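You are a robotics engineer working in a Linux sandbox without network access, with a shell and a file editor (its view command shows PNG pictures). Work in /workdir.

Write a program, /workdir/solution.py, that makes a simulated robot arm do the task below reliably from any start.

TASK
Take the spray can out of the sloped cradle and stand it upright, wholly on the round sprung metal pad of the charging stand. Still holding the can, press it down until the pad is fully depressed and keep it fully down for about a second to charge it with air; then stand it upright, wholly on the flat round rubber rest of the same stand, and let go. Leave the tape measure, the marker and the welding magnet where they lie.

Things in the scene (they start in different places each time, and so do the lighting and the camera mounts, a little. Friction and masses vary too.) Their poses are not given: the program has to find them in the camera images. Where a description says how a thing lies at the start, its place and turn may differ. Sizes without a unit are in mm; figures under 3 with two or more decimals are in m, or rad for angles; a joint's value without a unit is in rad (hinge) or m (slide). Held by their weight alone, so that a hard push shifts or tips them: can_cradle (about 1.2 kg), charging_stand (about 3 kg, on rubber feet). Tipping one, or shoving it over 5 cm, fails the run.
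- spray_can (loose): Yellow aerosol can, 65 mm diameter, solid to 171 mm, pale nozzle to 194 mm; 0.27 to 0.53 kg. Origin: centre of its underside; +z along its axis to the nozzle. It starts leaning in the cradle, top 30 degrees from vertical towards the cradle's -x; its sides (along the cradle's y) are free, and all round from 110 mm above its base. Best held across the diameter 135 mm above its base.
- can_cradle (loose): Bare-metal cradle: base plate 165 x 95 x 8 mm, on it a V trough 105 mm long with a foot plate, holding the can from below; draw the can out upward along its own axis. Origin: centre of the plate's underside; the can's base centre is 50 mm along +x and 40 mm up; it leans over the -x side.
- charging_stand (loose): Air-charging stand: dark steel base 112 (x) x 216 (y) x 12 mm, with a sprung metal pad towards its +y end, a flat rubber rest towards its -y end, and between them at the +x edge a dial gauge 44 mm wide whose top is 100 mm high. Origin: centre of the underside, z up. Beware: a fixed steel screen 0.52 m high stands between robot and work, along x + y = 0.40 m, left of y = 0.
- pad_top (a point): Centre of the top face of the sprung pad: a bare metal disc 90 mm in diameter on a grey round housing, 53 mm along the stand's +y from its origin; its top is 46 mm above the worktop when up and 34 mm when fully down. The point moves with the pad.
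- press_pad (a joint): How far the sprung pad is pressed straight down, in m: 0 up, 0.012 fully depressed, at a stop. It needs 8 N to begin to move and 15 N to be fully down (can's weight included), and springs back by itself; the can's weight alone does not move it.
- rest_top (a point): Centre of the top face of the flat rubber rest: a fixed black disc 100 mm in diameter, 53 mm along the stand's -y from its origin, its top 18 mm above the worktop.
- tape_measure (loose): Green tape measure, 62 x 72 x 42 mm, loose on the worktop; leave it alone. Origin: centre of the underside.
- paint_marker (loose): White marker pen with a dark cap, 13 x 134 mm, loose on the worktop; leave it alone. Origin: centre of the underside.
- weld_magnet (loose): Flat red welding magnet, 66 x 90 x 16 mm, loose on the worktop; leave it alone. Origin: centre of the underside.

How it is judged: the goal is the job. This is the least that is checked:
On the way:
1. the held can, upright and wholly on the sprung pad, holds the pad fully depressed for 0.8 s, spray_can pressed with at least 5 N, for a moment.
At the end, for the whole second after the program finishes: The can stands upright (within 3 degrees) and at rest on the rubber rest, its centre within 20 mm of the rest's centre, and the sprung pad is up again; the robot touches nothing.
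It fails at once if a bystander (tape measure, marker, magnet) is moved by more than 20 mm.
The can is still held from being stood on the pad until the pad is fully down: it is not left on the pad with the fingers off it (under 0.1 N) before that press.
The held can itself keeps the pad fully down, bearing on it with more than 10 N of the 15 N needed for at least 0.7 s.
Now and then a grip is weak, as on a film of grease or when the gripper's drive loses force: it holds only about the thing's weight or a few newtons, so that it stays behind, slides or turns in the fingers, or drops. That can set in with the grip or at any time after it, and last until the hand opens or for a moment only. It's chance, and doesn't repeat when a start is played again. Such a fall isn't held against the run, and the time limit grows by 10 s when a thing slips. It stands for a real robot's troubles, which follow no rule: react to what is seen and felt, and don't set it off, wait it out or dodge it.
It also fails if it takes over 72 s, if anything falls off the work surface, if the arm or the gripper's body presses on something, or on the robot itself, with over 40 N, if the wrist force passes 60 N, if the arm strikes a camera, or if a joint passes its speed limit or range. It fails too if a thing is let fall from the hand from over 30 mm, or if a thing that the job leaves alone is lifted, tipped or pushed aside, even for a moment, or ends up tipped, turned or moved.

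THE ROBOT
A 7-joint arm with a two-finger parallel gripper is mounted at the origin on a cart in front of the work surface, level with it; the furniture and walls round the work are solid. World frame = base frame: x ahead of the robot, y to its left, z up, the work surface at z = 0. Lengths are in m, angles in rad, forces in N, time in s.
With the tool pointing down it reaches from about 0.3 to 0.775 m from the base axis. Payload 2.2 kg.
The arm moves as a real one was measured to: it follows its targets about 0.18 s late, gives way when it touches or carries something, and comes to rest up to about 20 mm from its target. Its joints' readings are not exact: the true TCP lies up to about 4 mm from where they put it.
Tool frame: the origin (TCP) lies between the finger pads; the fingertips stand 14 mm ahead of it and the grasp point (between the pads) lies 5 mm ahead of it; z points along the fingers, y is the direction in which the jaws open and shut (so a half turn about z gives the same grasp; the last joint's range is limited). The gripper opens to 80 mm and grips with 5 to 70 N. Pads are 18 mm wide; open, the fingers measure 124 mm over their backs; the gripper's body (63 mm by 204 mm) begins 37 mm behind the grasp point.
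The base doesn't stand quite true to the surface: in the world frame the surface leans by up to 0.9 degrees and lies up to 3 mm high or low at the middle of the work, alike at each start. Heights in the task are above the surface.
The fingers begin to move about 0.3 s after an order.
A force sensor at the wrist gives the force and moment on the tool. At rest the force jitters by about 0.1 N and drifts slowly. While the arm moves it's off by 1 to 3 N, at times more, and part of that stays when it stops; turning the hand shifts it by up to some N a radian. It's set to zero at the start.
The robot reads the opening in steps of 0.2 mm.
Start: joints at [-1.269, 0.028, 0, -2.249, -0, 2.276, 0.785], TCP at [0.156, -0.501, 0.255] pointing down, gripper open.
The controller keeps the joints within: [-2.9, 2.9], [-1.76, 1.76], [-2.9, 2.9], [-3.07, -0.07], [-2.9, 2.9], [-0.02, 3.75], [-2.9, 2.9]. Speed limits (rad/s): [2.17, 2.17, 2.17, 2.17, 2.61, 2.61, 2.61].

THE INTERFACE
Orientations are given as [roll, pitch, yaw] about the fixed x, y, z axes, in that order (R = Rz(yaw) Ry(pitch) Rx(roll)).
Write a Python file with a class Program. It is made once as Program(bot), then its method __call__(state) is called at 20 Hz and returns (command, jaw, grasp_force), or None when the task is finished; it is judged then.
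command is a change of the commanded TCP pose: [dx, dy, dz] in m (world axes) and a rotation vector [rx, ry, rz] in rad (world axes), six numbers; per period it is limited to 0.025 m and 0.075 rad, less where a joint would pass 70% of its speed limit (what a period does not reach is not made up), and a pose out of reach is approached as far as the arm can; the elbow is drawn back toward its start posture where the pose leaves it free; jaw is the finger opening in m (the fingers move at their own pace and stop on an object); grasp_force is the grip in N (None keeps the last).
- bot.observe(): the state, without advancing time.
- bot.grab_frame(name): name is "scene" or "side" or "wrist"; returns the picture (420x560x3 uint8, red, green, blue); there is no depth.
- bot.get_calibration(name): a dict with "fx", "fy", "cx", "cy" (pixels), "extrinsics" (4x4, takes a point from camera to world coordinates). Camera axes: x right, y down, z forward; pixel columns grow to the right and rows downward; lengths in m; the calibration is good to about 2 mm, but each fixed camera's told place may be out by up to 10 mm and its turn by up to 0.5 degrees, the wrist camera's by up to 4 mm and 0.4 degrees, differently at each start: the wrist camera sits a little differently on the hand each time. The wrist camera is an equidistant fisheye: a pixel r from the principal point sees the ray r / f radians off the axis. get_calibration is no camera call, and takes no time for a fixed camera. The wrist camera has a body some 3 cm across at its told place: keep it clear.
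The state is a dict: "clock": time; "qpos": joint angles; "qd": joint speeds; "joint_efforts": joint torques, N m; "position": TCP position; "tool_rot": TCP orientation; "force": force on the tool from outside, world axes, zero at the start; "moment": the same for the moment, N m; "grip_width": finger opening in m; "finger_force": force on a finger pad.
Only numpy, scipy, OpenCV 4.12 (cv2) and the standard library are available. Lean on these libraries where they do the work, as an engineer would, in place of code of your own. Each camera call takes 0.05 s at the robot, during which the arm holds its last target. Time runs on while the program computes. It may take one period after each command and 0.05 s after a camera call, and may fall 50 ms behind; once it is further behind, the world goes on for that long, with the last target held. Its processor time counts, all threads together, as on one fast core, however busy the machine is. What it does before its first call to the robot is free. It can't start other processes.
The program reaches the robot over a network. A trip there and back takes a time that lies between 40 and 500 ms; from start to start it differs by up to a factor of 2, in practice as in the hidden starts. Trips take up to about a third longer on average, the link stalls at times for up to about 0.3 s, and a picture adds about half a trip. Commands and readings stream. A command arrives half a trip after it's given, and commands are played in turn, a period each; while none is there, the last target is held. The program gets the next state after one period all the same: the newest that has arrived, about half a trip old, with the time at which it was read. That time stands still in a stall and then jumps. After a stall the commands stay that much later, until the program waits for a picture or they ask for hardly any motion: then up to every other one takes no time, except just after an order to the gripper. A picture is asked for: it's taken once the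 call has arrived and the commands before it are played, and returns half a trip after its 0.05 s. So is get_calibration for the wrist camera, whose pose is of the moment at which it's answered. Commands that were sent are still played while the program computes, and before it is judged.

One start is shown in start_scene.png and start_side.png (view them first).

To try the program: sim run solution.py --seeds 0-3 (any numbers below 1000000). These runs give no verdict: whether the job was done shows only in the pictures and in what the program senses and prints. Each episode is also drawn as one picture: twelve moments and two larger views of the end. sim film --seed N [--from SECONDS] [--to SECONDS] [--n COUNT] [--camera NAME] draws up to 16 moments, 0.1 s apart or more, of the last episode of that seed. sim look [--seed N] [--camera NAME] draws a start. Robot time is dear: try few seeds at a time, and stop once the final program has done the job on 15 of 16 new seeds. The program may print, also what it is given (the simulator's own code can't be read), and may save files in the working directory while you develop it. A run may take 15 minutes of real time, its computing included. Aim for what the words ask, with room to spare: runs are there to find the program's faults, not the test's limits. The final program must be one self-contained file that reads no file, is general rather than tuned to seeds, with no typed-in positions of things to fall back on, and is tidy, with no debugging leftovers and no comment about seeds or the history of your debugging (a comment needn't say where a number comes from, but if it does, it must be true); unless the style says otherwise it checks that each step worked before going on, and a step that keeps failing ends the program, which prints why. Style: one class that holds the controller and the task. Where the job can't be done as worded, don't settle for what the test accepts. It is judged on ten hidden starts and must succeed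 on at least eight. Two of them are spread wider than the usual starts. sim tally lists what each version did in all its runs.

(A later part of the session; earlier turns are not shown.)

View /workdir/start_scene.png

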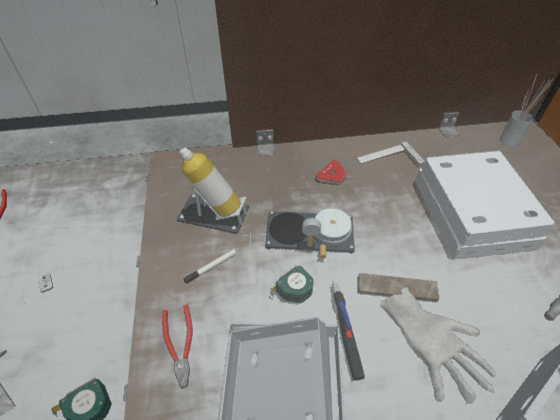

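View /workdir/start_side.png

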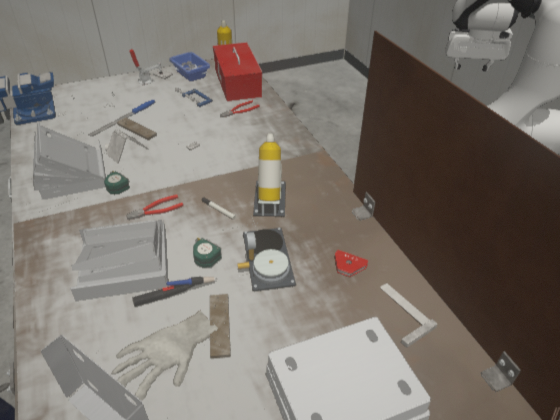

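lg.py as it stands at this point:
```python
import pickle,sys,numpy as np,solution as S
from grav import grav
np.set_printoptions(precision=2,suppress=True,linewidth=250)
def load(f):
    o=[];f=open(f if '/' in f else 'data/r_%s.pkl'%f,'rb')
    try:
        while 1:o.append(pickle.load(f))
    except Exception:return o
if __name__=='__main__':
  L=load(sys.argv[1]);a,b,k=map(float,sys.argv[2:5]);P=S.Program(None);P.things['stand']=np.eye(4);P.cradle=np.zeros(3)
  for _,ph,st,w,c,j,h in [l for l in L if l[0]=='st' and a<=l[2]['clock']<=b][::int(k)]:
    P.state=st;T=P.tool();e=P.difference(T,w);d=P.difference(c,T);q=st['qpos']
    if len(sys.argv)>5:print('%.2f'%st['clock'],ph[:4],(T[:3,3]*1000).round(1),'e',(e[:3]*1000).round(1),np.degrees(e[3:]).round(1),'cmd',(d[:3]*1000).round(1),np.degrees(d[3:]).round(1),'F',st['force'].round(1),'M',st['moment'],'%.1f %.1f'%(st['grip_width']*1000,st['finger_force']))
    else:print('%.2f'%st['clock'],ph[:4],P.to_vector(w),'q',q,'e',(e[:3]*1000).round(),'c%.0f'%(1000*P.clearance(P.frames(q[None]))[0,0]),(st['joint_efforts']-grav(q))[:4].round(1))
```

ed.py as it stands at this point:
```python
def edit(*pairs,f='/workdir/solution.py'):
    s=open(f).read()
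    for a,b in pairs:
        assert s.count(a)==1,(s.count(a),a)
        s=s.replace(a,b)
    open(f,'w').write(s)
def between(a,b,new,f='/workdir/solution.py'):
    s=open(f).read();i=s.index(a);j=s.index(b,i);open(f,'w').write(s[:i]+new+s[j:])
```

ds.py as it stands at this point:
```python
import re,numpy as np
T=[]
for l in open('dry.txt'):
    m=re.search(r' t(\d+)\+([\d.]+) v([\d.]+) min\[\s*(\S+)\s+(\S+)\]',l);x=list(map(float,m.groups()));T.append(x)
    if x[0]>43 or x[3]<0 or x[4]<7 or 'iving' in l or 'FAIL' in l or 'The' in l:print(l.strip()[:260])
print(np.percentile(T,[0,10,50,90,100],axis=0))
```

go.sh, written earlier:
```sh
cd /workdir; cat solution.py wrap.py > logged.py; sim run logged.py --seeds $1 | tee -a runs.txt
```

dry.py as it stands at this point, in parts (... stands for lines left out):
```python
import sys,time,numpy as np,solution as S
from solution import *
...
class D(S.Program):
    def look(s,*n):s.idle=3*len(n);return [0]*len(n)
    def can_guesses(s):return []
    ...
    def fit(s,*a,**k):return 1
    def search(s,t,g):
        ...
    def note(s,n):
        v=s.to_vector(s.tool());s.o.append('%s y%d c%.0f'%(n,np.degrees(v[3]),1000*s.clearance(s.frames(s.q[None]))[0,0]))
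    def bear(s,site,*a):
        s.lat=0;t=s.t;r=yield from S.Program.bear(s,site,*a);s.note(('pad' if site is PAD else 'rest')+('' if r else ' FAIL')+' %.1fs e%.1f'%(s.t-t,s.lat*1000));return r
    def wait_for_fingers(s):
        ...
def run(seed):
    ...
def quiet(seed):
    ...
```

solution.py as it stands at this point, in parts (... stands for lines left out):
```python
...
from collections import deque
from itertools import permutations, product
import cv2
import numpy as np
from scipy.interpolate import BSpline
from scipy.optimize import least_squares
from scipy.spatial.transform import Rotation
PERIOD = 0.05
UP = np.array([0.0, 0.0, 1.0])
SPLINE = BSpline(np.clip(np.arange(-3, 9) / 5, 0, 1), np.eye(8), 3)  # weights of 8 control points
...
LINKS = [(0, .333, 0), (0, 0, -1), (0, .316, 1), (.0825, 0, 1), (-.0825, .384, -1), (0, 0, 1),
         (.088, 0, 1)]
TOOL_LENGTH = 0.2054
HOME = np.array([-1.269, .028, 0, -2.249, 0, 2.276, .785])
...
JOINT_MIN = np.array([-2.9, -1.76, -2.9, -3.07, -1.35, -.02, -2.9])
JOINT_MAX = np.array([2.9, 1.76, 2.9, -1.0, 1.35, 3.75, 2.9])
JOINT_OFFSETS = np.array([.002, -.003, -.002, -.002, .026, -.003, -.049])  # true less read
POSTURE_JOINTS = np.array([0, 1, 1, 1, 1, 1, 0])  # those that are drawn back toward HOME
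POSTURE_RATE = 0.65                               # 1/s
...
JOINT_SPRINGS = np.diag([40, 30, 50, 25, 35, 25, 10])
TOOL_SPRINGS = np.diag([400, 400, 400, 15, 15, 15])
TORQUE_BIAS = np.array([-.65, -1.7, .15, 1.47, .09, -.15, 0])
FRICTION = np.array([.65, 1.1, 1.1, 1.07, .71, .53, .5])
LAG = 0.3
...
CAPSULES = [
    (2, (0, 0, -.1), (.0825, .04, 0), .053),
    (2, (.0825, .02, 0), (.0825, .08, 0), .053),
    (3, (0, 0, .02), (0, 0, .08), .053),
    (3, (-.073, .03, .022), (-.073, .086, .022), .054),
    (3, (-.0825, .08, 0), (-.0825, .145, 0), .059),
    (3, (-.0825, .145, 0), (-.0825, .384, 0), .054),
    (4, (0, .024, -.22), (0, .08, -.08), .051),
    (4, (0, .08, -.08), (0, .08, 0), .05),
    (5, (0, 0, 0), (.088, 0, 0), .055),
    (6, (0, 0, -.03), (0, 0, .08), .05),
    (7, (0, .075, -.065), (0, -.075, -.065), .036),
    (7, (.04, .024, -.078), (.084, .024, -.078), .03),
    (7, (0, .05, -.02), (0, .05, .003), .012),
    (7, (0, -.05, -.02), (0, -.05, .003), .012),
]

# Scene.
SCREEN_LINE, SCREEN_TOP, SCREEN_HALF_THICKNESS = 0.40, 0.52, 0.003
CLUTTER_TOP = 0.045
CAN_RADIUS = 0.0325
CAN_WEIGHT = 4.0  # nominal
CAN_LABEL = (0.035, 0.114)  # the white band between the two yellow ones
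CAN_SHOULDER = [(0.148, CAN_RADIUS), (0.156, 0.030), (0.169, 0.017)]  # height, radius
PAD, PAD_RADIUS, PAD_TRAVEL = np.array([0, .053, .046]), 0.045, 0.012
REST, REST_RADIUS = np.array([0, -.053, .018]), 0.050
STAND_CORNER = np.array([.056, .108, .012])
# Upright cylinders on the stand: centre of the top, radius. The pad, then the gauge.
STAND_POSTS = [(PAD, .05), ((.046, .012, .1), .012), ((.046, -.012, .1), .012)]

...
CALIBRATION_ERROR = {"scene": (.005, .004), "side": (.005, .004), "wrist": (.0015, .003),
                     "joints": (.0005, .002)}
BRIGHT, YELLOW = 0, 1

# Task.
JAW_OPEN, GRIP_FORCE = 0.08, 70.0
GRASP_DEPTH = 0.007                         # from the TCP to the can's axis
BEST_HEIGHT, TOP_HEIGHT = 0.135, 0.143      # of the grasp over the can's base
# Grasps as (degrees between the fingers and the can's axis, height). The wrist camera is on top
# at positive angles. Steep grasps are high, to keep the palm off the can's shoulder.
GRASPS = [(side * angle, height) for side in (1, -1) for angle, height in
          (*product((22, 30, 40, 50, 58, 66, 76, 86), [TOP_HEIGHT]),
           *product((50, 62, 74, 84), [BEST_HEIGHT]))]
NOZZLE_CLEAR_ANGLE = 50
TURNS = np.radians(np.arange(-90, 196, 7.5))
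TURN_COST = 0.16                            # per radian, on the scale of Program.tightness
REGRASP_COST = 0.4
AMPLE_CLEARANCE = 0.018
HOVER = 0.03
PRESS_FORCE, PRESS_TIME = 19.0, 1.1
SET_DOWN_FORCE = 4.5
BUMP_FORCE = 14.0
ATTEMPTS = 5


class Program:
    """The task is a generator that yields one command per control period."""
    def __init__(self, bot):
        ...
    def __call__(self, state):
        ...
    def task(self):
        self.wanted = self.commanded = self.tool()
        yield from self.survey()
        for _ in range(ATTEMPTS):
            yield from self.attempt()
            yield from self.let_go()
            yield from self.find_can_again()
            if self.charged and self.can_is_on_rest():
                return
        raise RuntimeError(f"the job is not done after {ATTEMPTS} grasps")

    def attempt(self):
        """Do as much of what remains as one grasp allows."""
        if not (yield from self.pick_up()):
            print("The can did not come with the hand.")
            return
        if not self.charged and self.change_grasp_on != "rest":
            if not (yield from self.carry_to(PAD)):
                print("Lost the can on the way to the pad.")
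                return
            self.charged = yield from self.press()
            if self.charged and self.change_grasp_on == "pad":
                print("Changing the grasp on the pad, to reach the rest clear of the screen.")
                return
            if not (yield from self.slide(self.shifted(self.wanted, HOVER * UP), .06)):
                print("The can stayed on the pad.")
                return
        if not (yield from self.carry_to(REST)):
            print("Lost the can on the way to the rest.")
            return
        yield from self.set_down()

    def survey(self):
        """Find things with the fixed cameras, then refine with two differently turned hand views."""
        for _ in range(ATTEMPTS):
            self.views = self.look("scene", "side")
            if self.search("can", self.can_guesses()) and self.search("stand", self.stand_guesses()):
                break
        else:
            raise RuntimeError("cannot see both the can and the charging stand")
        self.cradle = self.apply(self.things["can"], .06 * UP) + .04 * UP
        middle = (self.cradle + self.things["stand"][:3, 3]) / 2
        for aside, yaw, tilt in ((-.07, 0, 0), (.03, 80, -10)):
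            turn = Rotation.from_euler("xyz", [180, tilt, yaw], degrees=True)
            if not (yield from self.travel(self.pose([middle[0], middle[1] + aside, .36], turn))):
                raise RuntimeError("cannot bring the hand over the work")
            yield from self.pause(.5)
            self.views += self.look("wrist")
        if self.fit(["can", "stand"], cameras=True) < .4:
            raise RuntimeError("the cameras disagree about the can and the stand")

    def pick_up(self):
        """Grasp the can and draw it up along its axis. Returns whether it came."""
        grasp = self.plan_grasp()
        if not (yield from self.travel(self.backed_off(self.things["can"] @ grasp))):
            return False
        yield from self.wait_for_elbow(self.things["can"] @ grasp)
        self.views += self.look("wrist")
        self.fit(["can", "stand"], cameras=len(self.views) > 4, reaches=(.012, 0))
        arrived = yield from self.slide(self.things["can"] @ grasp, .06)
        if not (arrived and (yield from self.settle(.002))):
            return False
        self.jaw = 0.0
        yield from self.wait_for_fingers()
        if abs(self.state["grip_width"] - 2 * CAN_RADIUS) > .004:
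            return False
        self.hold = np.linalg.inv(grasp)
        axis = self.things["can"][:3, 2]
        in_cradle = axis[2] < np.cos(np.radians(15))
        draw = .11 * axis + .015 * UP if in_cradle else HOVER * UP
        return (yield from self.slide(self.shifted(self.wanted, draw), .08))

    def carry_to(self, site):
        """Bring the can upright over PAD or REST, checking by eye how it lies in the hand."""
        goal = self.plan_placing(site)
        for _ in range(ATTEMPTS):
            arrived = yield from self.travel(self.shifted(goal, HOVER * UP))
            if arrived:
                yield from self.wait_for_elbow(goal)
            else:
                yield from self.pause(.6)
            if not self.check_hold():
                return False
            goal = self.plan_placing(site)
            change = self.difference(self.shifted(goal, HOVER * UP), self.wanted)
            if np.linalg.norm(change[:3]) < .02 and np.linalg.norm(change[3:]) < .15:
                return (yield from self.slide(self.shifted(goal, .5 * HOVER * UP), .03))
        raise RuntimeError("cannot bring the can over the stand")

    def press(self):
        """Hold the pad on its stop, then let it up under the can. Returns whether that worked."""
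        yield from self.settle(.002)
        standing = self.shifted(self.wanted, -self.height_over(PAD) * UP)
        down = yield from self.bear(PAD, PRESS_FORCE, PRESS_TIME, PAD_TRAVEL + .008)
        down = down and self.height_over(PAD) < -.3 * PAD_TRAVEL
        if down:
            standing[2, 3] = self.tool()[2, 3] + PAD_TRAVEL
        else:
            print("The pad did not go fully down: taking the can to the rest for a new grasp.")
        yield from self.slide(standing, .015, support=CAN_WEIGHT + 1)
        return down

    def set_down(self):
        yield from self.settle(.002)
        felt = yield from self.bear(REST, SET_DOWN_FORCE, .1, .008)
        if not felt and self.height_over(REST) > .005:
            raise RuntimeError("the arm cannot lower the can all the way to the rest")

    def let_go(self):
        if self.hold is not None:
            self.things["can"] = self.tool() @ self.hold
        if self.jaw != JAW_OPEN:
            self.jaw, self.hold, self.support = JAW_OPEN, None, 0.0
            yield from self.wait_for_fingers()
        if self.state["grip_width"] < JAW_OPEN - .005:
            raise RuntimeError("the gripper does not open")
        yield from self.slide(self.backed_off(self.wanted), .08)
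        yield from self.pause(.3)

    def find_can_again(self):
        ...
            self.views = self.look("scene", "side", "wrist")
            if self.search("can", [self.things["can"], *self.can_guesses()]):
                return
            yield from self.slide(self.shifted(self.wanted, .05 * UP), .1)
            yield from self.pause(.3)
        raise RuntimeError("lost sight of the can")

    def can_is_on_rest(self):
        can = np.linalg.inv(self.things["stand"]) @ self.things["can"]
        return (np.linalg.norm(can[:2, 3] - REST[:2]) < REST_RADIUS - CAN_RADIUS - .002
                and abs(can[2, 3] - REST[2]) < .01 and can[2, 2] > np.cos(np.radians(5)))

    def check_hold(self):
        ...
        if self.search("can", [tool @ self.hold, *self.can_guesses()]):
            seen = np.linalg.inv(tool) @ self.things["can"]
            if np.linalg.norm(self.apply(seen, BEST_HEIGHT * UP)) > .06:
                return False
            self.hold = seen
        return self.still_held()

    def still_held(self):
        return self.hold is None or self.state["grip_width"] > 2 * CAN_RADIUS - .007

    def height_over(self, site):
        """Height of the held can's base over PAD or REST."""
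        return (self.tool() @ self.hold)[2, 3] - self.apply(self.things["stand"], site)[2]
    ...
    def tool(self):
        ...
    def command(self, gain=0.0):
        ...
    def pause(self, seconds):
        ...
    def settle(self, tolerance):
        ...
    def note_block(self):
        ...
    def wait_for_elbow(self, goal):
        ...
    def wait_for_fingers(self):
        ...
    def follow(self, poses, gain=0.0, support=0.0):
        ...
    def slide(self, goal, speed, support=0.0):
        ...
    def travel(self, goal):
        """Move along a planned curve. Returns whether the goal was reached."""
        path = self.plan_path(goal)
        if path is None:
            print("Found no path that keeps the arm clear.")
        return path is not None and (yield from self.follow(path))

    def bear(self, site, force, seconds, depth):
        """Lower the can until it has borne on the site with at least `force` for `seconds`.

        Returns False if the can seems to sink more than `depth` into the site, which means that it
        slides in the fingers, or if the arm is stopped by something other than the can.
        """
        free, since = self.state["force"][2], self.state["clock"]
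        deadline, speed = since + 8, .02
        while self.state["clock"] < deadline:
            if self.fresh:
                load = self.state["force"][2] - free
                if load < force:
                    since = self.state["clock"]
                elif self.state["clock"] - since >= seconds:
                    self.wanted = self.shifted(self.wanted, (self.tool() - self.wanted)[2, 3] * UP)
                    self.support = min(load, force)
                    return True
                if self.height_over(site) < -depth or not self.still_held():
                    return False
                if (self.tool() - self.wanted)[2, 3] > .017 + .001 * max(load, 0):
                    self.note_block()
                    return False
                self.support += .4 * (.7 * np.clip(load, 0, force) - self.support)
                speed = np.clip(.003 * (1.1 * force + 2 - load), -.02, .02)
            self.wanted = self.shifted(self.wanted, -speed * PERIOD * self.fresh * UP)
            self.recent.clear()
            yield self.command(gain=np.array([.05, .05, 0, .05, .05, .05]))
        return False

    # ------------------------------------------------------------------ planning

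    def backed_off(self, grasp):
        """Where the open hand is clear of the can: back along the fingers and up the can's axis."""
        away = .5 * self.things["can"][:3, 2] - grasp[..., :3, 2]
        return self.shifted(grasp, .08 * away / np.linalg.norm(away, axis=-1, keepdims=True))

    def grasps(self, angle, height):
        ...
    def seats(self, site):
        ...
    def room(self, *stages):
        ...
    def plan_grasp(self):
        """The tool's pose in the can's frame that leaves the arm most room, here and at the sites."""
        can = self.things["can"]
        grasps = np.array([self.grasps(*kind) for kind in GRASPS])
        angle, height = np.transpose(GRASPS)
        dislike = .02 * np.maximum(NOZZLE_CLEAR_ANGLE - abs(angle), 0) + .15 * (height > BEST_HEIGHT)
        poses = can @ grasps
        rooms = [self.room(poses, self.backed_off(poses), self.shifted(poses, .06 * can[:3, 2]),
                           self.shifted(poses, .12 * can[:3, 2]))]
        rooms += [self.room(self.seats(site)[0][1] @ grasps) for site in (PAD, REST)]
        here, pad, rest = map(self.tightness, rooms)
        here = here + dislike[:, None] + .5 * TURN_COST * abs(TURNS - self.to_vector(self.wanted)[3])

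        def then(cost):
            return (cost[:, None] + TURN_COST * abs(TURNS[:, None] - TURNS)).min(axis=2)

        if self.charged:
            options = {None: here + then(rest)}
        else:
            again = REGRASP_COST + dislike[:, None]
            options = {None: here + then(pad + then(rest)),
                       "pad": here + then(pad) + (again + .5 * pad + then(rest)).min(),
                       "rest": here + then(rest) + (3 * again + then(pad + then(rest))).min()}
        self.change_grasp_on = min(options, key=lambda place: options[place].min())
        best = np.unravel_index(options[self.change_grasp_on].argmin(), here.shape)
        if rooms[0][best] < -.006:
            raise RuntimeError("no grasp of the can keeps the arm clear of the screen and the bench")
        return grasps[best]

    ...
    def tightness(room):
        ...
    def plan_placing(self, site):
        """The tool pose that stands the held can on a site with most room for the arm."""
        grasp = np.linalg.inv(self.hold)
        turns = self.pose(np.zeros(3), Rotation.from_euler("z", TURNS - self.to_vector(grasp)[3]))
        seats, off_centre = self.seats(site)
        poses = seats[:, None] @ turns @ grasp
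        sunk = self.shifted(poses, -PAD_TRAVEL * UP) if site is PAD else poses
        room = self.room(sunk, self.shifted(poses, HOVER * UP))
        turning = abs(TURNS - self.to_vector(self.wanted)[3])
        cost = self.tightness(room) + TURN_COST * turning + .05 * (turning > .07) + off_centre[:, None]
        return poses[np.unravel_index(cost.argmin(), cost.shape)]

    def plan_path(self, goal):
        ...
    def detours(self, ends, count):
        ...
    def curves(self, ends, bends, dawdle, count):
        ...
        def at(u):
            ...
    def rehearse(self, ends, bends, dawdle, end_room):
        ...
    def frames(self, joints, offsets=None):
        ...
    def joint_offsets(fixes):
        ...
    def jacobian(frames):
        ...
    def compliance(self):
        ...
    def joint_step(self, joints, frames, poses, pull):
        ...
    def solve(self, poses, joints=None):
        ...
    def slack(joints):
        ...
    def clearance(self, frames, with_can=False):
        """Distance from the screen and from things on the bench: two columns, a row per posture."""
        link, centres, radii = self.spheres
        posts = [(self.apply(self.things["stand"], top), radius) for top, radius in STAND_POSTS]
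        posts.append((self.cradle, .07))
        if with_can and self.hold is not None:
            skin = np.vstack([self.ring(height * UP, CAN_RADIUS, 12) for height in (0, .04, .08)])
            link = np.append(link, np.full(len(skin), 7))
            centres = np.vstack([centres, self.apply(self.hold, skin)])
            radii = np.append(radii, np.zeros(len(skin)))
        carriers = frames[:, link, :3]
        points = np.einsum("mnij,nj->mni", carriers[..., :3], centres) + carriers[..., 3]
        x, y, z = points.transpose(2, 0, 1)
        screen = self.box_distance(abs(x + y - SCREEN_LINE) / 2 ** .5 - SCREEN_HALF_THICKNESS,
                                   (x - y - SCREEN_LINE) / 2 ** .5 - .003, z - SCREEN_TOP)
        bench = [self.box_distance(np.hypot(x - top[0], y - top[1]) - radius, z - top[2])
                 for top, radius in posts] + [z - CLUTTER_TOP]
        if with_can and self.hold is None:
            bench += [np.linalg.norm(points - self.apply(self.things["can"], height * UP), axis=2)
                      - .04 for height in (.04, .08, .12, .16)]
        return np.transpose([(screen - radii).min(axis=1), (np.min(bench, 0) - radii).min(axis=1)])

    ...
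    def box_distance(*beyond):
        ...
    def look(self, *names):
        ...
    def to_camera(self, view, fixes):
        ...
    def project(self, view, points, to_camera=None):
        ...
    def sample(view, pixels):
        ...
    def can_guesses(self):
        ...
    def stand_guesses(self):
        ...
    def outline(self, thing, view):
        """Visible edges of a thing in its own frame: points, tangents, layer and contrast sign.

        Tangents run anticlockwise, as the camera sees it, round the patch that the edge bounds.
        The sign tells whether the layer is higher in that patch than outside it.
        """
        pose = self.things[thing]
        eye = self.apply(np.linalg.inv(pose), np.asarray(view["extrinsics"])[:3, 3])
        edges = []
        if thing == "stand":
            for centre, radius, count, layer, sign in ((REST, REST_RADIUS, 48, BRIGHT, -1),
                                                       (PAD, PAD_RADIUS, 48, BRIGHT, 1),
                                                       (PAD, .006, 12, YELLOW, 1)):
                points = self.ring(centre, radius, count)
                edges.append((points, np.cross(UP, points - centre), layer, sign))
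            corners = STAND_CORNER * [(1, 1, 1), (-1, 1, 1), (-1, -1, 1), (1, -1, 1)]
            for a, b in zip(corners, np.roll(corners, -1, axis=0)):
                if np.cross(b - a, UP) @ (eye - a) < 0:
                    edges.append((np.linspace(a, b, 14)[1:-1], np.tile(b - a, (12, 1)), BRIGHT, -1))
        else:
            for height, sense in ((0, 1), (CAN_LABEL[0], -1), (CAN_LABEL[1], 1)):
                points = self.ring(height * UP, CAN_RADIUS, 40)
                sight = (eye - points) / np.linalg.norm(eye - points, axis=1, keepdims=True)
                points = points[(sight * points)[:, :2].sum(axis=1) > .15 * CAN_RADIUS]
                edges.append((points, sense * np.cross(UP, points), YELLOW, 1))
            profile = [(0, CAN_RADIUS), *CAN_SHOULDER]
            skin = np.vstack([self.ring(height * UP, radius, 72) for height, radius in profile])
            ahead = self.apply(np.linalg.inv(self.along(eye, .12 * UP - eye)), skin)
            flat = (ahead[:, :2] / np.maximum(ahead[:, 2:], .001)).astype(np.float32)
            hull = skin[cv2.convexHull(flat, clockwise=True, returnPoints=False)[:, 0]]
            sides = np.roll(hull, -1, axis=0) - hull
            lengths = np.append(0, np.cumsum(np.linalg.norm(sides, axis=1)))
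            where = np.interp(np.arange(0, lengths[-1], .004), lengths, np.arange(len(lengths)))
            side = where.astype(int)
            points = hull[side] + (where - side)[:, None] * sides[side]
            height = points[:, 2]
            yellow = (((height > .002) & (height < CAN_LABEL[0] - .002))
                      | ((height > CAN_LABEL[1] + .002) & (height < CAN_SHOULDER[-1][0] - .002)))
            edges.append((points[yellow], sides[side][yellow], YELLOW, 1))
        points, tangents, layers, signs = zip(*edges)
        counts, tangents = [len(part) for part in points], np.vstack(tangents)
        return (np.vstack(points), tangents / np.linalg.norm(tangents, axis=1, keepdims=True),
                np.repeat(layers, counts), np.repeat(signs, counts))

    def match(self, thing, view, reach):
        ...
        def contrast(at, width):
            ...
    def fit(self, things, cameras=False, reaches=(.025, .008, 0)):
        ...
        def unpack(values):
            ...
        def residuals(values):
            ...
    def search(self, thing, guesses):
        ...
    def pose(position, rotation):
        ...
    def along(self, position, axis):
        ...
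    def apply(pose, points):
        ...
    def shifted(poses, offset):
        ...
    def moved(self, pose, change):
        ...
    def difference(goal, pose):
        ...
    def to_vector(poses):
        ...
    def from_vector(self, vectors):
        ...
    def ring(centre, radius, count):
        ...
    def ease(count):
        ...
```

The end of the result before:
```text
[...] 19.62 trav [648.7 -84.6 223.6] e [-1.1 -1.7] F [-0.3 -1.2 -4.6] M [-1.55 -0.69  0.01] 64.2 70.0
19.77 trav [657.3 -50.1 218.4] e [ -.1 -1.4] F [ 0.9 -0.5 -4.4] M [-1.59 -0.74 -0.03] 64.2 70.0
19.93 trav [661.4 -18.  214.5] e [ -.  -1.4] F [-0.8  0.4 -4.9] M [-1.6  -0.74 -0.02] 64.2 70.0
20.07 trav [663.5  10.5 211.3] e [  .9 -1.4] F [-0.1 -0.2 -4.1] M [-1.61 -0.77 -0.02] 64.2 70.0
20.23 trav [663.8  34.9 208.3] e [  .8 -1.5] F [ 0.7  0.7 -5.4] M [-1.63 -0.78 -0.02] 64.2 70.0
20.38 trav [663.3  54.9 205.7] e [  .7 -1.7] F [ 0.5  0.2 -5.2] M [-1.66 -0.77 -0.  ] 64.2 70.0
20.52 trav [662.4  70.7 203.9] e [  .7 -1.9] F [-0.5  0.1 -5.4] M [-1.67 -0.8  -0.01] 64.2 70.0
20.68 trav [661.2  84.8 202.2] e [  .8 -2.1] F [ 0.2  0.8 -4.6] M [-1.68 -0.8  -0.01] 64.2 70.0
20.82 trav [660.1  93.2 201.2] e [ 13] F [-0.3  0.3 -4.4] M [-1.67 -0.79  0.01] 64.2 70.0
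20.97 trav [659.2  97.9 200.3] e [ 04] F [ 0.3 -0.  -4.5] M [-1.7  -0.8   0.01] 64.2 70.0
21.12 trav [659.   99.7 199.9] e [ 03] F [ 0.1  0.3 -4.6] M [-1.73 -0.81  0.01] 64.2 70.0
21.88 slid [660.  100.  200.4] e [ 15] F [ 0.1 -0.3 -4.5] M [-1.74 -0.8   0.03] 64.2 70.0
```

```bash
cd /workdir; python3 - <<'E'
from lg import *
import cv2,glob
d=pickle.load(open(sorted(glob.glob('data/p_*.pkl'))[0],'rb'));c=d['side'][1];T=np.array(c['extrinsics'])
for u,v in[(212,95),(250,92),(200,65),(213,45),(222,108),(105,180)]:
    r=T[:3,:3]@[(u-c['cx'])/c['fx'],(v-c['cy'])/c['fy'],1];print(T[:3,3]-T[2,3]/r[2]*r)
V=[l for l in load('822644513') if l[0]=='views']
cv2.imwrite('m.png',np.hstack([cv2.resize(V[2][2][2]['im'],None,fx=1.5,fy=1.5),cv2.resize(V[2][2][0]['im'][120:260,130:270],None,fx=4.5,fy=4.5,interpolation=2)])[...,::-1])
E
```

View /workdir/m.png

```text
[ 1.03 -0.35  0.  ]
[ 0.9  -0.42  0.  ]
[ 1.2  -0.56  0.  ]
[ 1.24 -0.76  0.  ]
[ 0.95 -0.27  0.  ]
[1.11 0.26 0.  ]
```

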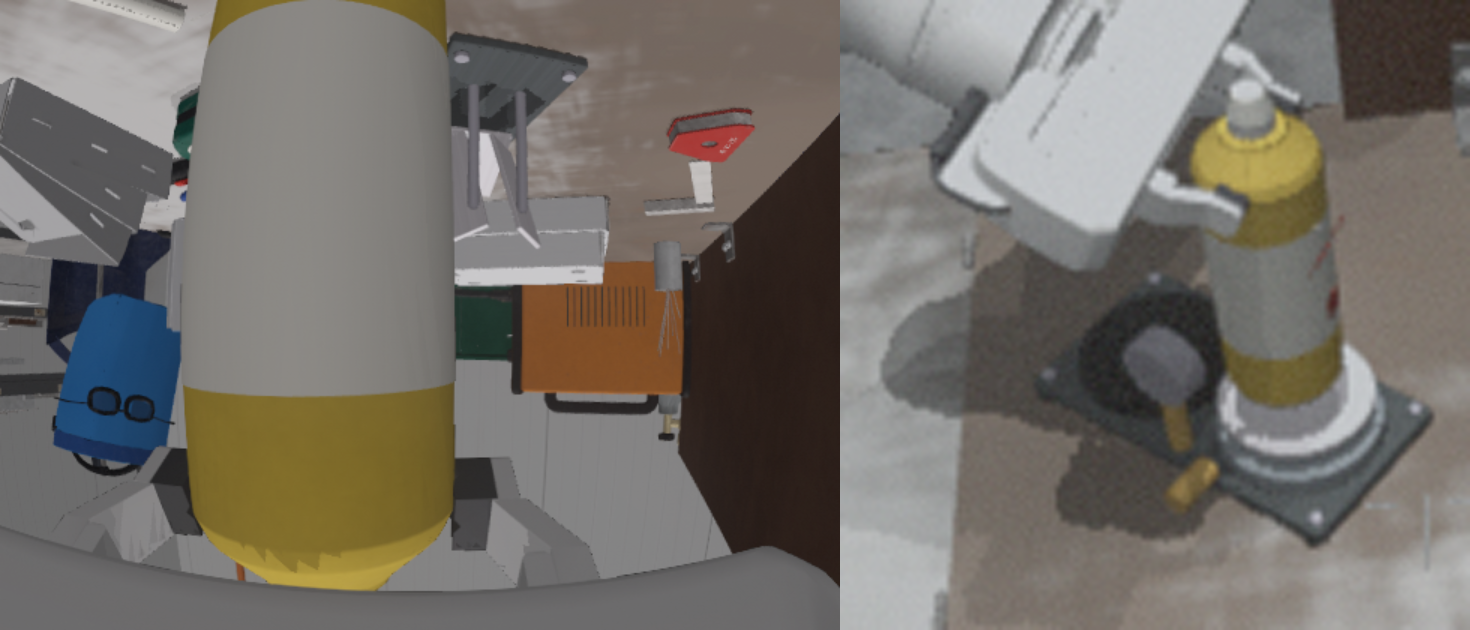

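```bash
cd /workdir; python3 - <<'E'
from ed import *
between('    def attempt(self)','    def survey','''    def attempt(self):
        """Do as much of what remains as one grasp allows."""
        if not (yield from self.pick_up()):
            print("The grasp failed.")
            return
        if not self.charged and self.change_grasp_on != "rest" and self.can_reach(PAD):
            if not (yield from self.carry_to(PAD)):
                print("Lost the can on the way to the pad.")
                return
            self.charged, slid = yield from self.press()
            if not self.charged:
                print("The pad did not go fully down: taking the can to the rest for a new grasp.")
            elif slid or self.change_grasp_on == "pad" or not self.can_reach(REST):
                print("Charged. Changing the grasp on the pad before going on to the rest.")
                return
            if not (yield from self.lift(HOVER * UP)):
                print("The can stayed on the pad.")
                return
        for _ in range(2):
            if not (yield from self.carry_to(REST)):
                print("Lost the can on the way to the rest.")
                return
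            if (yield from self.set_down()) or not (yield from self.lift(HOVER * UP)):
                return
        raise RuntimeError("the arm cannot lower the can all the way to the rest")

''')
between('        axis = self.things["can"][:3, 2]\n        in_cradle','    def carry_to','''        can = self.things["can"]
        if not self.can_is_on(PAD, PAD_RADIUS):  # the pad would give way under the test
            gripped = self.wanted
            firm = yield from self.bear(PROOF_FORCE, PERIOD, self.tool()[2, 3] - .004)
            if not firm:
                print("The fingers slide on the can.")
                return False
            self.wanted, self.support = gripped, CAN_WEIGHT
        lean = np.degrees(np.arccos(can[2, 2]))
        if 15 < lean < 45:
            return (yield from self.lift(.11 * can[:3, 2] + .012 * UP))
        return (yield from self.lift((HOVER if lean <= 15 else .15) * UP))

    def lift(self, offset):
        """Raise the can. Returns whether it came with the hand."""
        yield from self.slide(self.shifted(self.wanted, offset), .08)
        yield from self.pause(LAG)
        return self.check_hold()

''')
between('    def press(self)','    def let_go','''    def press(self):
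        """Hold the pad on its stop, then let it up under the can.

        Returns whether the pad was fully down, and whether the can slid in the fingers.
        """
        yield from self.settle(.002)
        standing = self.shifted(self.wanted, -self.height_over(PAD) * UP)
        down = yield from self.bear(PRESS_FORCE, PRESS_TIME, standing[2, 3] - PAD_TRAVEL - .014)
        depth = -self.height_over(PAD)
        down = down and depth > .5 * PAD_TRAVEL
        standing[2, 3] = self.tool()[2, 3] + down * PAD_TRAVEL
        yield from self.slide(standing, .015, support=CAN_WEIGHT + 1)
        return down, depth > PAD_TRAVEL + .007

    def set_down(self):
        """Lower the can onto the rest. Returns whether it got there."""
        yield from self.settle(.002)
        standing = self.tool()[2, 3] - self.height_over(REST)
        felt = yield from self.bear(SET_DOWN_FORCE, 2 * PERIOD, standing - .007)
        return felt or self.height_over(REST) < .003

''')
between('    def can_is_on_rest','    def still_held','''    def can_is_on(self, site, off_centre):
        can = np.linalg.inv(self.things["stand"]) @ self.things["can"]
        return (np.linalg.norm(can[:2, 3] - site[:2]) < off_centre
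                and abs(can[2, 3] - site[2]) < .01 and can[2, 2] > np.cos(np.radians(5)))

    def can_reach(self, site):
        return self.plan_placing(site)[1] > LEAST_CLEARANCE

    def check_hold(self):
        """Measure the can's pose in the hand. Returns whether it is still there."""
        if not self.still_held():
            return False
        self.views = self.look("scene", "side", "wrist")
        tool = self.tool()
        turned = [tool @ self.pose(np.zeros(3), Rotation.from_euler("y", angle)) @ self.hold
                  for angle in (-.3, .3)]
        if self.search("can", [tool @ self.hold, *self.can_guesses()[:2], *turned]):
            seen = np.linalg.inv(tool) @ self.things["can"]
            if np.linalg.norm(self.apply(seen, BEST_HEIGHT * UP)) > .06:
                return False
            self.hold = seen
        return self.still_held()

''')
edit(('self.can_is_on_rest()','self.can_is_on(REST, REST_RADIUS - CAN_RADIUS - .002)'),
('''CAN_LABEL = (0.035, 0.114)  # the white band between the two yellow ones
CAN_SHOULDER = [(0.148, CAN_RADIUS), (0.156, 0.030), (0.169, 0.017)]''','''CAN_FOOT = 0.004            # where the yellow begins
CAN_LABEL = (0.039, 0.118)  # the white band between the two yellow ones
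CAN_SHOULDER = [(0.152, CAN_RADIUS), (0.160, 0.030), (0.172, 0.017)]'''),
('((0, 1), (CAN_LABEL[0], -1)','((CAN_FOOT, 1), (CAN_LABEL[0], -1)'),('[(0, CAN_RADIUS), *CAN_SHOULDER]','[(CAN_FOOT, CAN_RADIUS), *CAN_SHOULDER]'),('(height > .002)','(height > CAN_FOOT + .002)'),
('0.135, 0.143 ','0.135, 0.146 '),('.15 * (height > BEST','.25 * (height > BEST'),
('''        goal = self.plan_placing(site)
        for''','''        goal, _ = self.plan_placing(site)
        for'''),('''            goal = self.plan_placing(site)''','''            goal, _ = self.plan_placing(site)'''),
('''with most room for the arm."""''','''with most room, and that room."""'''),
('''        return poses[np.unravel_index(cost.argmin(), cost.shape)]''','''        best = np.unravel_index(cost.argmin(), cost.shape)
        return poses[best], room[best]'''),
('rooms[0][best] < -.006','rooms[0][best] < LEAST_CLEARANCE'),
('AMPLE_CLEARANCE = 0.018\n','AMPLE_CLEARANCE = 0.018\nLEAST_CLEARANCE = -0.006                    # worth a careful try: the capsules are not exact\n'),
('SET_DOWN_FORCE = 4.5','PROOF_FORCE = 13.0\nSET_DOWN_FORCE = 4.5'),
('def bear(self, site, force, seconds, depth)','def bear(self, force, seconds, lowest)'),
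('''borne on the site with at least `force` for `seconds`.

        Returns False if the can seems to sink more than `depth` into the site, which means that it
        slides in the fingers,''','''borne down with at least `force` for `seconds`.

        Returns False if the tool sinks below the height `lowest`, which means that the can slides
        in the fingers,'''),
)
between('        deadline, speed = since + 8','    # ------------------------------------------------------------------ planning','''        deadline, borne = since + 8, False
        while self.state["clock"] < deadline:
            if self.fresh:
                load, height = max(self.state["force"][2] - free, 0), self.tool()[2, 3]
                if load < force:
                    since = self.state["clock"]
                borne = self.state["clock"] - since >= seconds
                if borne or height < lowest or not self.still_held():
                    break
                if height - self.wanted[2, 3] > .017 + .001 * load:
                    self.note_block()
                    break
                self.support += .4 * (.7 * min(load, force) - self.support)
                speed = np.clip(.003 * (1.1 * force + 2 - load), -.02, .02)
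                self.wanted = self.shifted(self.wanted, -speed * PERIOD * UP)
            self.recent.clear()
            yield self.command(gain=np.array([.05, .05, 0, .05, .05, .05]))
        self.wanted = self.shifted(self.wanted, (self.tool() - self.wanted)[2, 3] * UP)
        return borne

''')
edit(('''for top, radius in posts] + [z - CLUTTER_TOP]''','''for top, radius in posts]
        bench.append(z - CLUTTER_TOP * (radii > .02))  # the fingers and the can may go lower'''))
E
python3 - <<'E'
s=open('/workdir/wrap.py').read()
import re
s=s.replace('''"h %.1f"%(1000*s.height_over(a[0])) if n=='bear' else \'\'''','''"F%d above lowest %.1f"%(a[0],1000*(s.tool()[2,3]-a[2])) if n=='bear' else \'\'''')
open('/workdir/wrap.py','w').write(s);print('above lowest' in s)
s=open('/workdir/dry.py').read()
s=s.replace("def bear(s,site,*a):\n","def bear(s,*a):\n        site=PAD if a[0]>15 else REST\n        if a[0]==PROOF_FORCE:\n            yield from s.pause(1);return True\n").replace("bear(s,site,*a)","bear(s,*a)")
open('/workdir/dry.py','w').write(s)
E
export OMP_NUM_THREADS=1 OPENBLAS_NUM_THREADS=1; python3 dry.py 0 16 > dry.txt; python3 ds.py && sh go.sh 10-17
```

```text
True
8 noz[0.5  0.33] pad[0.58 0.24] rest[0.61 0.14] t36+1.6 v1.2 min[-2. -4.] | grasp 50 e0.5 y120 c12 | pad 3.6s e1.3 y127 c-2 | grasp 30 e0.3 y112 c12 | rest 1.5s e1.2 y97 c-1 Charged.
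13 noz[0.59 0.17] pad[0.51 0.46] rest[0.6 0.4] t39+1.7 v1.4 min[-3. 21.] | grasp 50 e0.4 y98 c3 | pad 3.5s e1.3 y172 c7 | grasp -22 e0.5 y7 c12 | rest 1.4s e1.6 y29 c-0 Charged.
[[33.    1.4   1.2  -3.   -4.  ]
 [35.    1.45  1.2  -1.    8.  ]
 [37.5   1.65  1.25  3.   15.  ]
 [41.5   1.85  1.45  8.   20.5 ]
 [43.    1.9   1.5  11.   21.  ]]
seed 10: ran (40.68 s, 4.5 s of it while the program computed)
  peaks (forces smoothed over 0.04 s; joint_speed as a share of its limit): {'wrist_N': 10.5, 'joint_speed': 0.5}
  printed:
    /workdir/data/r_1022635283.pkl
    7.5 plan share 0.85 can [467.4 446.8  41.5] lean 30.8 pad [535.6 178.3  44.2] rest [628.5 127.9  15. ] grasp [105.  -0.  50.] 0.135 pad
    The grasp failed.
    15.0 see True 0.91 on stand [204.1 241.4  42.9] [-22.8 -19.6] vs expected: top [-0.4 -1.7  1.1] [ 0.  -1.3]
    15.0 plan share 0.91 can [468.1 447.1  44.9] lean 31.9 pad [536.9 178.   46.9] rest [629.8 127.6  17.8] grasp [105.  -0.  50.] 0.135 pad
    The hand met something.
    18.6 slide False err [ 0.5 -0.5 -7.3] [ 0.3 -0.2 -0.4] clr [15.9 25.4] w 79.9 ff 0 
    The grasp failed.
    The hand met something.
    18.7 slide False err [-0.4 -0.4 -6.7] [ 0.1 -0.1 -0.4] clr [15.9 25.3] w 79.9 ff 0 
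    19.4 see True 0.74 on stand [206.3 239.   42.3] [-22.5 -19.1] vs expected: top [ 0.   1.2 -1.7] [-0.1  1.2]
    19.4 plan share 0.74 can [467.6 446.5  43.1] lean 31.1 pad [536.4 177.4  46.3] rest [629.9 128.   17.2] grasp [105.  -0.  50.] 0.135 pad
    The grasp failed.
    25.8 see True 0.90 on stand [206.5 239.   43.4] [-22.9 -19.2] vs expected: top [-0.4  0.5  0.4] [-0.2 -0.1]
    25.8 plan share 0.90 can [467.9 446.9  43.9] lean 31.5 pad [536.5 177.5  46.2] rest [630.  128.2  17.3] grasp [105.  -0.  50.] 0.135 pad
    The grasp failed.
    32.6 see True 0.93 on stand [207.4 238.3  44. ] [-23.2 -19.3] vs expected: top [-0.1  1.  -0. ] [-0.2  0.5]
    32.6 plan share 0.93 can [468.  447.1  44.8] lean 31.9 pad [536.2 177.5  46.3] rest [629.8 128.4  17.3] grasp [105.  -0.  50.] 0.135 pad
    The grasp failed.
    39.4 see True 0.90 on stand [207.  238.5  44.3] [-23.1 -19.2] vs expected: top [-0.2  1.   0.1] [-0.2  0.6]
    Giving up: the job is not done after 5 grasps
seed 11: ran (50.71 s, 3.77 s of it while the program computed)
  peaks (forces smoothed over 0.04 s; joint_speed as a share of its limit): {'wrist_N': 21.57, 'joint_speed': 0.52}
  printed:
    /workdir/data/r_1022654291.pkl
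    7.0 plan share 0.86 can [497.4 395.6  43.1] lean 30.7 pad [566.8 153.6  46. ] rest [565.4  47.9  16.9] grasp [97.5  0.  50. ] 0.146 pad
    12.5 wait_for_fingers None err [ 0.2  2.3 -1. ] [0.2 0.1 0.2] clr [15.4 17.1] w 64.2 ff 70 
    13.9 bear True err [0.1 2.1 0. ] [0.3 0.4 0.2] clr [15.7 16.9] w 64.2 ff 70 F13 above lowest 3.6
    The hand met something.
    14.2 slide False err [ 0.9 -7.2 16. ] [0.1 0.3 0.3] clr [16.  17.4] w 64.2 ff 70 
    15.0 see True 0.81 on stand [-67.8 292.5  54.3] [  2.8 -29.6] vs expected: top [ 0.3  1.2 -2.4] [-0.1 -0.1]
    17.3 see True 0.38 on stand [-22.7 167.4 108.9] [  8.6 -35.6] vs expected: top [ 0.2  7.3 -3.9] [  3.3 -33.8]
    25.5 see True 0.81 on stand [12.6 40.5 78.3] [-2.8  4.5] vs expected: top [-4.3  6.3 -5. ] [ 3.3 -4. ]
    30.8 bear True err [-0.  -0.1  0. ] [-0.9  0.  -0.5] clr [50.3 19.9] w 64.0 ff 70 F19 above lowest 15.4
    Charged. Changing the grasp on the pad before going on to the rest.
    34.1 see True 0.78 on stand [ 2.3 52.1 46.8] [0.2 0.2] vs expected: top [ 0.7 -0.7  1.6] [ 0.4 -0.3]
    34.1 plan share 0.78 can [570.2 153.   49.4] lean 0.7 pad [567.9 154.   48.6] rest [566.5  48.3  19.4] grasp [-67.5   0.   74. ] 0.135 None
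    39.2 wait_for_fingers None err [1.2 0.4 0.4] [ 0.2 -0.2 -0.1] clr [31.1 15.6] w 64.2 ff 70 
    40.5 see True 0.86 on stand [ 6.8 49.8 77.9] [-0.6  0.6] vs expected: top [ 1.1 -0.9  0. ] [-0.1  0. ]
    43.7 see True 0.84 on stand [  3.9 -47.9  49. ] [-0.5 -1.2] vs expected: top [-0.6  0.1  0.1] [ 0.1 -0.9]
    46.8 bear True err [-0.4  0.8  0. ] [ 0.1 -0.1  0.1] clr [71.1 24. ] w 64.2 ff 70 F4 above lowest 8.3
    49.4 see True 0.82 on stand [  0.7 -53.8  19.7] [0.4 0.1] vs expected: top [1.2 0.  0.4] [ 0.3 -0.1]
    Done: the can is charged and stands on the rest.
seed 12: ran (41.57 s, 3.05 s of it while the program computed)
  peaks (forces smoothed over 0.04 s; joint_speed as a share of its limit): {'wrist_N': 22.95, 'joint_speed': 0.5}
  printed:
    /workdir/data/r_1022638061.pkl
    7.2 plan share 0.88 can [551.7 194.8  44.1] lean 31.2 pad [498.1 428.4  49. ] rest [495.1 322.7  20.1] grasp [-52.5  -0.   40. ] 0.146 None
    16.1 wait_for_fingers None err [ 0.7 -0.2 -1.2] [ 0.1  0.  -0.2] clr [22.8 20.9] w 64.2 ff 70 
    17.4 bear True err [0.8 0.3 0. ] [-0.3  0.1 -0.3] clr [25.5 20.2] w 64.2 ff 70 F13 above lowest 3.4
    The hand met something.
    17.7 slide False err [ 4.1 -8.1 15.9] [-0.4  0.2 -0.3] clr [26.2 20.8] w 64.2 ff 70 
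    18.4 see True 0.80 on stand [  64.  -186.7   54.6] [ 11.2 -26.4] vs expected: top [ 1.1 -0.5 -1.2] [-0.1 -0. ]
    24.9 see True 0.77 on stand [-5.8 52.3 71.8] [ 1.1 -0.6] vs expected: top [ 0.3 -0.5  0.2] [-0.4  0.7]
    29.8 bear True err [-0.7  1.8  0. ] [0.3 0.4 0.3] clr [14.  95.5] w 64.2 ff 70 F19 above lowest 15.2
    32.0 see True 0.77 on stand [-2.1 61.7 79.1] [ 0.4 -1.3] vs expected: top [ 0.6 -0.5 -0.6] [-0. -0.]
    34.4 see True 0.72 on stand [ -7.7 -42.2  45.9] [ 0.8 -1.4] vs expected: top [-0.9  0.5  0.7] [-0.2 -0.1]
    37.6 bear True err [-0.3  0.6  0. ] [-0.  0. -0.] clr [12.6 59.8] w 64.2 ff 70 F4 above lowest 10.6
    40.2 see True 0.82 on stand [ -0.2 -52.7  20.4] [ 0.8 -0.9] vs expected: top [ 1.5 -1.5 -1.2] [ 0.9 -1. ]
    Done: the can is charged and stands on the rest.
seed 13: ran (56.16 s, 3.81 s of it while the program computed)
  peaks (forces smoothed over 0.04 s; joint_speed as a share of its limit): {'wrist_N': 21.45, 'joint_speed': 0.58}
  printed:
    /workdir/data/r_1022638903.pkl
    6.9 plan share 0.89 can [637.  155.5  42.1] lean 31.1 pad [509.7 404.9  48.4] rest [489.1 301.1  19.7] grasp [120.   0. -22.] 0.146 None
    13.4 wait_for_fingers None err [0.4 0.  0.2] [-0.1  0.3 -0.3] clr [19.8 17.5] w 64.2 ff 70 
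    14.5 bear False err [0.3 0.1 0. ] [-0.1  0.5 -0.4] clr [21.1 17.2] w 64.5 ff 27 F13 above lowest 3.9
    The fingers slide on the can.
    The grasp failed.
    17.4 see True 1.00 on stand [ 173.5 -166.6   42.1] [ 10.3 -27.5] vs expected: top [-0.1 -0.3  0.3] [-0.1 -0.3]
    17.4 plan share 1.00 can [637.9 156.1  42.2] lean 31.4 pad [510.4 405.1  48.6] rest [489.7 301.4  19.7] grasp [120.   0. -22.] 0.146 None
    22.6 wait_for_fingers None err [-0.1  1.  -0.1] [ 0.2 -0.3  0.1] clr [29.9 17.9] w 64.2 ff 70 
    24.1 bear False err [-0.1  1.1  0. ] [ 0.2 -0.2  0.1] clr [29.9 17.7] w 64.2 ff 70 F13 above lowest 3.7
    The fingers slide on the can.
    The grasp failed.
    26.8 see True 0.94 on stand [ 172.5 -166.4   43.5] [ 10.  -27.6] vs expected: top [-0.5  0.9 -0.3] [-0.4 -0.3]
    26.8 plan share 0.94 can [637.8 156.2  42.4] lean 31.5 pad [510.9 404.8  48.4] rest [490.3 301.1  19.3] grasp [120.   0. -22.] 0.146 None
    31.5 wait_for_fingers None err [0.6 0.  0.4] [ 0.2 -0.2  0. ] clr [29.4 17.2] w 64.2 ff 70 
    32.9 bear True err [0.6 0.3 0. ] [ 0.2 -0.2  0. ] clr [29.5 16.7] w 64.2 ff 70 F13 above lowest 3.4
    The hand met something.
    33.2 slide False err [ 1.5 -6.6 13.4] [ 0.2 -0.2 -0. ] clr [29.5 17.2] w 64.2 ff 70 
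    33.9 see True 0.88 on stand [ 174.2 -167.7   48.8] [  9.2 -27.8] vs expected: top [-0.7  1.2 -0.7] [-0.9 -0.5]
    39.5 see True 0.76 on stand [-3.7 45.  70.8] [0.6 2. ] vs expected: top [-0.1 -1.5 -0.9] [0.7 1.4]
    44.4 bear True err [ 0.8 -0.2  0. ] [ 0.  -0.3  0.2] clr [ 6.6 89.6] w 64.2 ff 70 F19 above lowest 12.0
    46.5 see True 0.77 on stand [ 6.2 57.7 78.5] [-1.2 -0.6] vs expected: top [-0.1  0.9  0.7] [-0.2  0.1]
    49.8 see True 0.74 on stand [ -2.7 -48.8  47.5] [ 1.4 -0.8] vs expected: top [-0.1 -0.2 -0.4] [-0.1 -1.3]
    52.3 bear True err [-0.8  0.9  0. ] [ 0. -0. -0.] clr [ 7.9 76. ] w 64.2 ff 70 F4 above lowest 8.6
    54.8 see True 0.92 on stand [  3.5 -53.9  19.9] [-0.5 -0.1] vs expected: top [ 1.3 -0.6  0.3] [-0.5 -0. ]
    Done: the can is charged and stands on the rest.
seed 14: ran (49.04 s, 3.43 s of it while the program computed)
  peaks (forces smoothed over 0.04 s; joint_speed as a share of its limit): {'wrist_N': 20.2, 'joint_speed': 0.54}
  printed:
    /workdir/data/r_1065052588.pkl
    7.3 plan share 0.86 can [527.7 217.9  42.5] lean 31.2 pad [509.4 447.3  47.9] rest [590.7 379.8  18.7] grasp [120.   0. -40.] 0.146 pad
    14.6 wait_for_fingers None err [ 0.7  0.8 -0.3] [-0.   0.1 -0.1] clr [ 6.4 14.4] w 64.2 ff 70 
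    15.9 bear True err [0.5 0.9 0. ] [ 0.1  0.2 -0.3] clr [ 6.7 13.9] w 64.2 ff 70 F13 above lowest 3.4
    The hand met something.
    16.4 slide False err [ 11.4 -11.   30.4] [-0.1  0.1 -0.2] clr [ 7.4 14.5] w 64.2 ff 70 
    17.4 see True 0.92 on stand [-165.2 -119.9   66. ] [ -3.8 -28.7] vs expected: top [ 0.5  1.2 -1.2] [ 0.3 -0.8]
    25.1 see True 0.80 on stand [-12.6  55.6  65.9] [2.6 0.1] vs expected: top [-0.4  0.8 -1.5] [0.9 0.4]
    29.7 bear True err [-3.  -1.5  0. ] [-0.3  0.7  0.6] clr [13.3 85.6] w 64.2 ff 70 F19 above lowest 6.0
    Charged. Changing the grasp on the pad before going on to the rest.
    33.2 see True 0.86 on stand [ 2.9 52.5 46.9] [-0.1  1. ] vs expected: top [-2.9  1.1  4.7] [-1.   0.9]
    33.2 plan share 0.86 can [513.4 449.2  50.6] lean 0.3 pad [511.1 447.4  49.7] rest [592.3 379.8  20.2] grasp [-15.   0. -22.] 0.146 None
    38.6 wait_for_fingers None err [ 0.1  0.1 -0.2] [-0.1 -0.1 -0. ] clr [17.  98.6] w 64.2 ff 70 
    40.0 see True 0.78 on stand [ 9.9 48.7 80.6] [-1.5 -0.1] vs expected: top [ 1.7 -1.7  0.6] [-0.1 -0.9]
    42.5 see True 0.78 on stand [ -4.  -49.3  45.8] [-0.7  0.4] vs expected: top [-0.8  0.5 -1.2] [0.  0.3]
    44.9 bear True err [-2.  1.  0.] [-0.1  0.5 -0.1] clr [ 2.1 53.3] w 64.2 ff 70 F4 above lowest 8.8
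    47.7 see True 0.90 on stand [ -6.5 -52.8  20. ] [-0.3  0. ] vs expected: top [-0.3 -0.2  0.2] [ 0.3 -0.1]
    Done: the can is charged and stands on the rest.
seed 15: ran (43.9 s, 3.17 s of it while the program computed)
  peaks (forces smoothed over 0.04 s; joint_speed as a share of its limit): {'wrist_N': 21.61, 'joint_speed': 0.5}
  printed:
    /workdir/data/r_1064967967.pkl
    7.2 plan share 0.87 can [444.4 490.9  43.2] lean 30.4 pad [580.9 118.9  46.4] rest [613.9  18.6  16.8] grasp [120.  -0.  62.] 0.135 None
    13.8 wait_for_fingers None err [ 0.7 -2.5  0.1] [-0.2  0.  -0.1] clr [13.3 17.8] w 64.0 ff 70 
    15.2 bear True err [ 0.9 -2.4  0. ] [0.1 0.5 0. ] clr [12.5 17.1] w 64.0 ff 70 F13 above lowest 3.5
    The hand met something.
    15.6 slide False err [  3.6 -15.2  26. ] [-0.1  0.1  0. ] clr [12.6 17.8] w 64.0 ff 70 
    16.4 see True 0.73 on stand [-11.9 430.8  52.9] [ -1.7 -29.2] vs expected: top [ 1.1 -3.1  1.5] [ 0.2 -0.3]
    26.1 see True 0.87 on stand [12.4 46.4 75.5] [-0.8  0.5] vs expected: top [-0.   0.6  1.4] [ 0.2 -0.4]
    31.4 bear True err [ 1.3 -1.   0. ] [-0.3 -0.6 -0. ] clr [14.7 25.8] w 64.0 ff 70 F19 above lowest 11.3
    33.5 see True 0.86 on stand [ 7.3 46.2 69.8] [-1.5  1.2] vs expected: top [ 0.5 -0.3 -0.1] [-0.   0.1]
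    35.9 see True 0.81 on stand [  4.3 -57.1  39.1] [-1.4  0.8] vs expected: top [-1.5  2.2 -2.6] [ 0.2 -0.6]
    39.7 bear True err [ 0.1 -1.2  0. ] [-0.  -0.5  0.3] clr [37.8 40. ] w 64.0 ff 70 F4 above lowest 4.4
    42.5 see True 0.87 on stand [  0.1 -56.   17.5] [0.2 1.8] vs expected: top [0.  0.4 1.9] [-1.   1.8]
    Done: the can is charged and stands on the rest.
seed 16: ran (49.19 s, 3.44 s of it while the program computed)
  peaks (forces smoothed over 0.04 s; joint_speed as a share of its limit): {'wrist_N': 20.66, 'joint_speed': 0.52}
  printed:
    /workdir/data/r_1081383983.pkl
    7.2 plan share 0.89 can [544.7 174.7  42.9] lean 31.3 pad [477.3 459.2  48.9] rest [570.6 409.4  19.8] grasp [ 75.   0. -40.] 0.146 pad
    14.7 wait_for_fingers None err [-0.3 -0.6 -0.9] [-0.4  0.3  0.3] clr [12.9 24.8] w 64.2 ff 70 
    16.1 bear True err [-0.5 -0.3  0. ] [-0.7  0.5 -0. ] clr [17.  24.4] w 64.2 ff 70 F13 above lowest 3.3
    The hand met something.
    16.5 slide False err [  4.3 -10.9  20.7] [-0.3  0.2 -0.2] clr [16.7 24.7] w 64.2 ff 70 
    17.3 see True 0.93 on stand [-225.3 -148.7   57.9] [-17.5 -23.4] vs expected: top [-0.1 -0.6 -1.9] [ 0.2 -0.7]
    24.4 see True 0.75 on stand [-12.5  65.9  70.6] [ 2.9 -3.3] vs expected: top [0.4 0.5 0.3] [0.4 1.1]
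    29.9 bear True err [-1.9 -1.1  0. ] [-0.2  0.8  0. ] clr [11.3 77.7] w 64.2 ff 70 F19 above lowest 15.2
    Charged. Changing the grasp on the pad before going on to the rest.
    33.1 see True 0.82 on stand [ 0.9 51.8 47.1] [-0.   0.6] vs expected: top [-2.3 -0.2  1.8] [-0.6  0.8]
    33.1 plan share 0.82 can [479.2 460.4  50.7] lean 0.2 pad [477.6 460.1  49.7] rest [570.7 410.1  20.2] grasp [-15.   0. -22.] 0.146 None
    38.2 wait_for_fingers None err [ 0.8  0.4 -0.2] [ 0.1 -0.2 -0.1] clr [16.8 95.4] w 64.2 ff 70 
    39.5 see True 0.75 on stand [ 9.9 48.  83.9] [-1.8 -0.1] vs expected: top [ 2.2 -0.8 -0.1] [-0.2 -0.9]
    42.0 see True 0.77 on stand [ -3.5 -48.6  49.4] [-0.7  0.6] vs expected: top [-0.7  0.5 -1.1] [-0.1  0.5]
    45.1 bear True err [-2.1  0.4  0. ] [-0.2  0.5 -0.2] clr [ 5.  58.8] w 64.2 ff 70 F4 above lowest 9.3
    47.9 see True 0.89 on stand [ -6.1 -50.7  20.2] [-0.5 -0.1] vs expected: top [-1.  -0.4 -0.1] [ 0.4 -0.3]
    Done: the can is charged and stands on the rest.
seed 17: ran (45.11 s, 2.85 s of it while the program computed)
  peaks (forces smoothed over 0.04 s; joint_speed as a share of its limit): {'wrist_N': 23.37, 'joint_speed': 0.5}
  printed:
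    /workdir/data/r_1084608750.pkl
    7.1 plan share 0.89 can [516.7 402.   42.7] lean 30.8 pad [570.4 128.8  46.5] rest [640.4  49.5  17.7] grasp [127.5   0.   62. ] 0.135 None
    13.4 wait_for_fingers None err [-0.4 -1.  -2.2] [-0.3  0.4  0.2] clr [ 8.1 21.6] w 64.0 ff 70 
    14.9 bear True err [-1.2 -0.8  0. ] [0.1 0.8 0.3] clr [ 8.3 20.9] w 64.0 ff 70 F13 above lowest 3.4
    The hand met something.
    15.3 slide False err [  3.1 -11.2  19.3] [-0.2  0.4  0.2] clr [ 8.4 21.6] w 64.0 ff 70 
    16.2 see True 0.70 on stand [137.5 283.   49.9] [ -7.9 -28.8] vs expected: top [ 1.9 -2.4 -1.1] [0.9 0. ]
    26.8 see True 0.84 on stand [ 2.7 32.2 68.4] [1.4 4.5] vs expected: top [-2.1  2.4 -8.8] [ 2.  -4.3]
    33.0 bear True err [ 1.6 -1.3  0. ] [-0.7 -0.6 -0.1] clr [21.9 56.2] w 64.0 ff 70 F19 above lowest 11.9
    35.3 see True 0.87 on stand [ 2.2 38.9 77.8] [-0.3  3. ] vs expected: top [ 0.5 -0.5  2.1] [-0.3  0.5]
    37.8 see True 0.85 on stand [ -1.5 -60.3  50.2] [-0.1  1.7] vs expected: top [-0.1  0.   0.1] [ 0.3 -0.1]
    40.9 bear True err [ 0.6 -0.5  0. ] [-0.2 -0.3 -0.1] clr [39.1 40.7] w 64.0 ff 70 F4 above lowest 6.9
    43.8 see True 0.75 on stand [ -1.4 -55.   18.1] [0.7 1.2] vs expected: top [0.3 0.3 0.1] [-0.6  1.5]
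    Done: the can is charged and stands on the rest.
seed 10 drawn, picture: /workdir/pics/film_33_10.png
seed 11 drawn, picture: /workdir/pics/film_33_11.png
seed 12 drawn, picture: /workdir/pics/film_33_12.png
seed 13 drawn, picture: /workdir/pics/film_33_13.png
seed 14 drawn, picture: /workdir/pics/film_33_14.png
seed 15 drawn, picture: /workdir/pics/film_33_15.png
seed 16 drawn, picture: /workdir/pics/film_33_16.png
seed 17 drawn, picture: /workdir/pics/film_33_17.png
8 run
```

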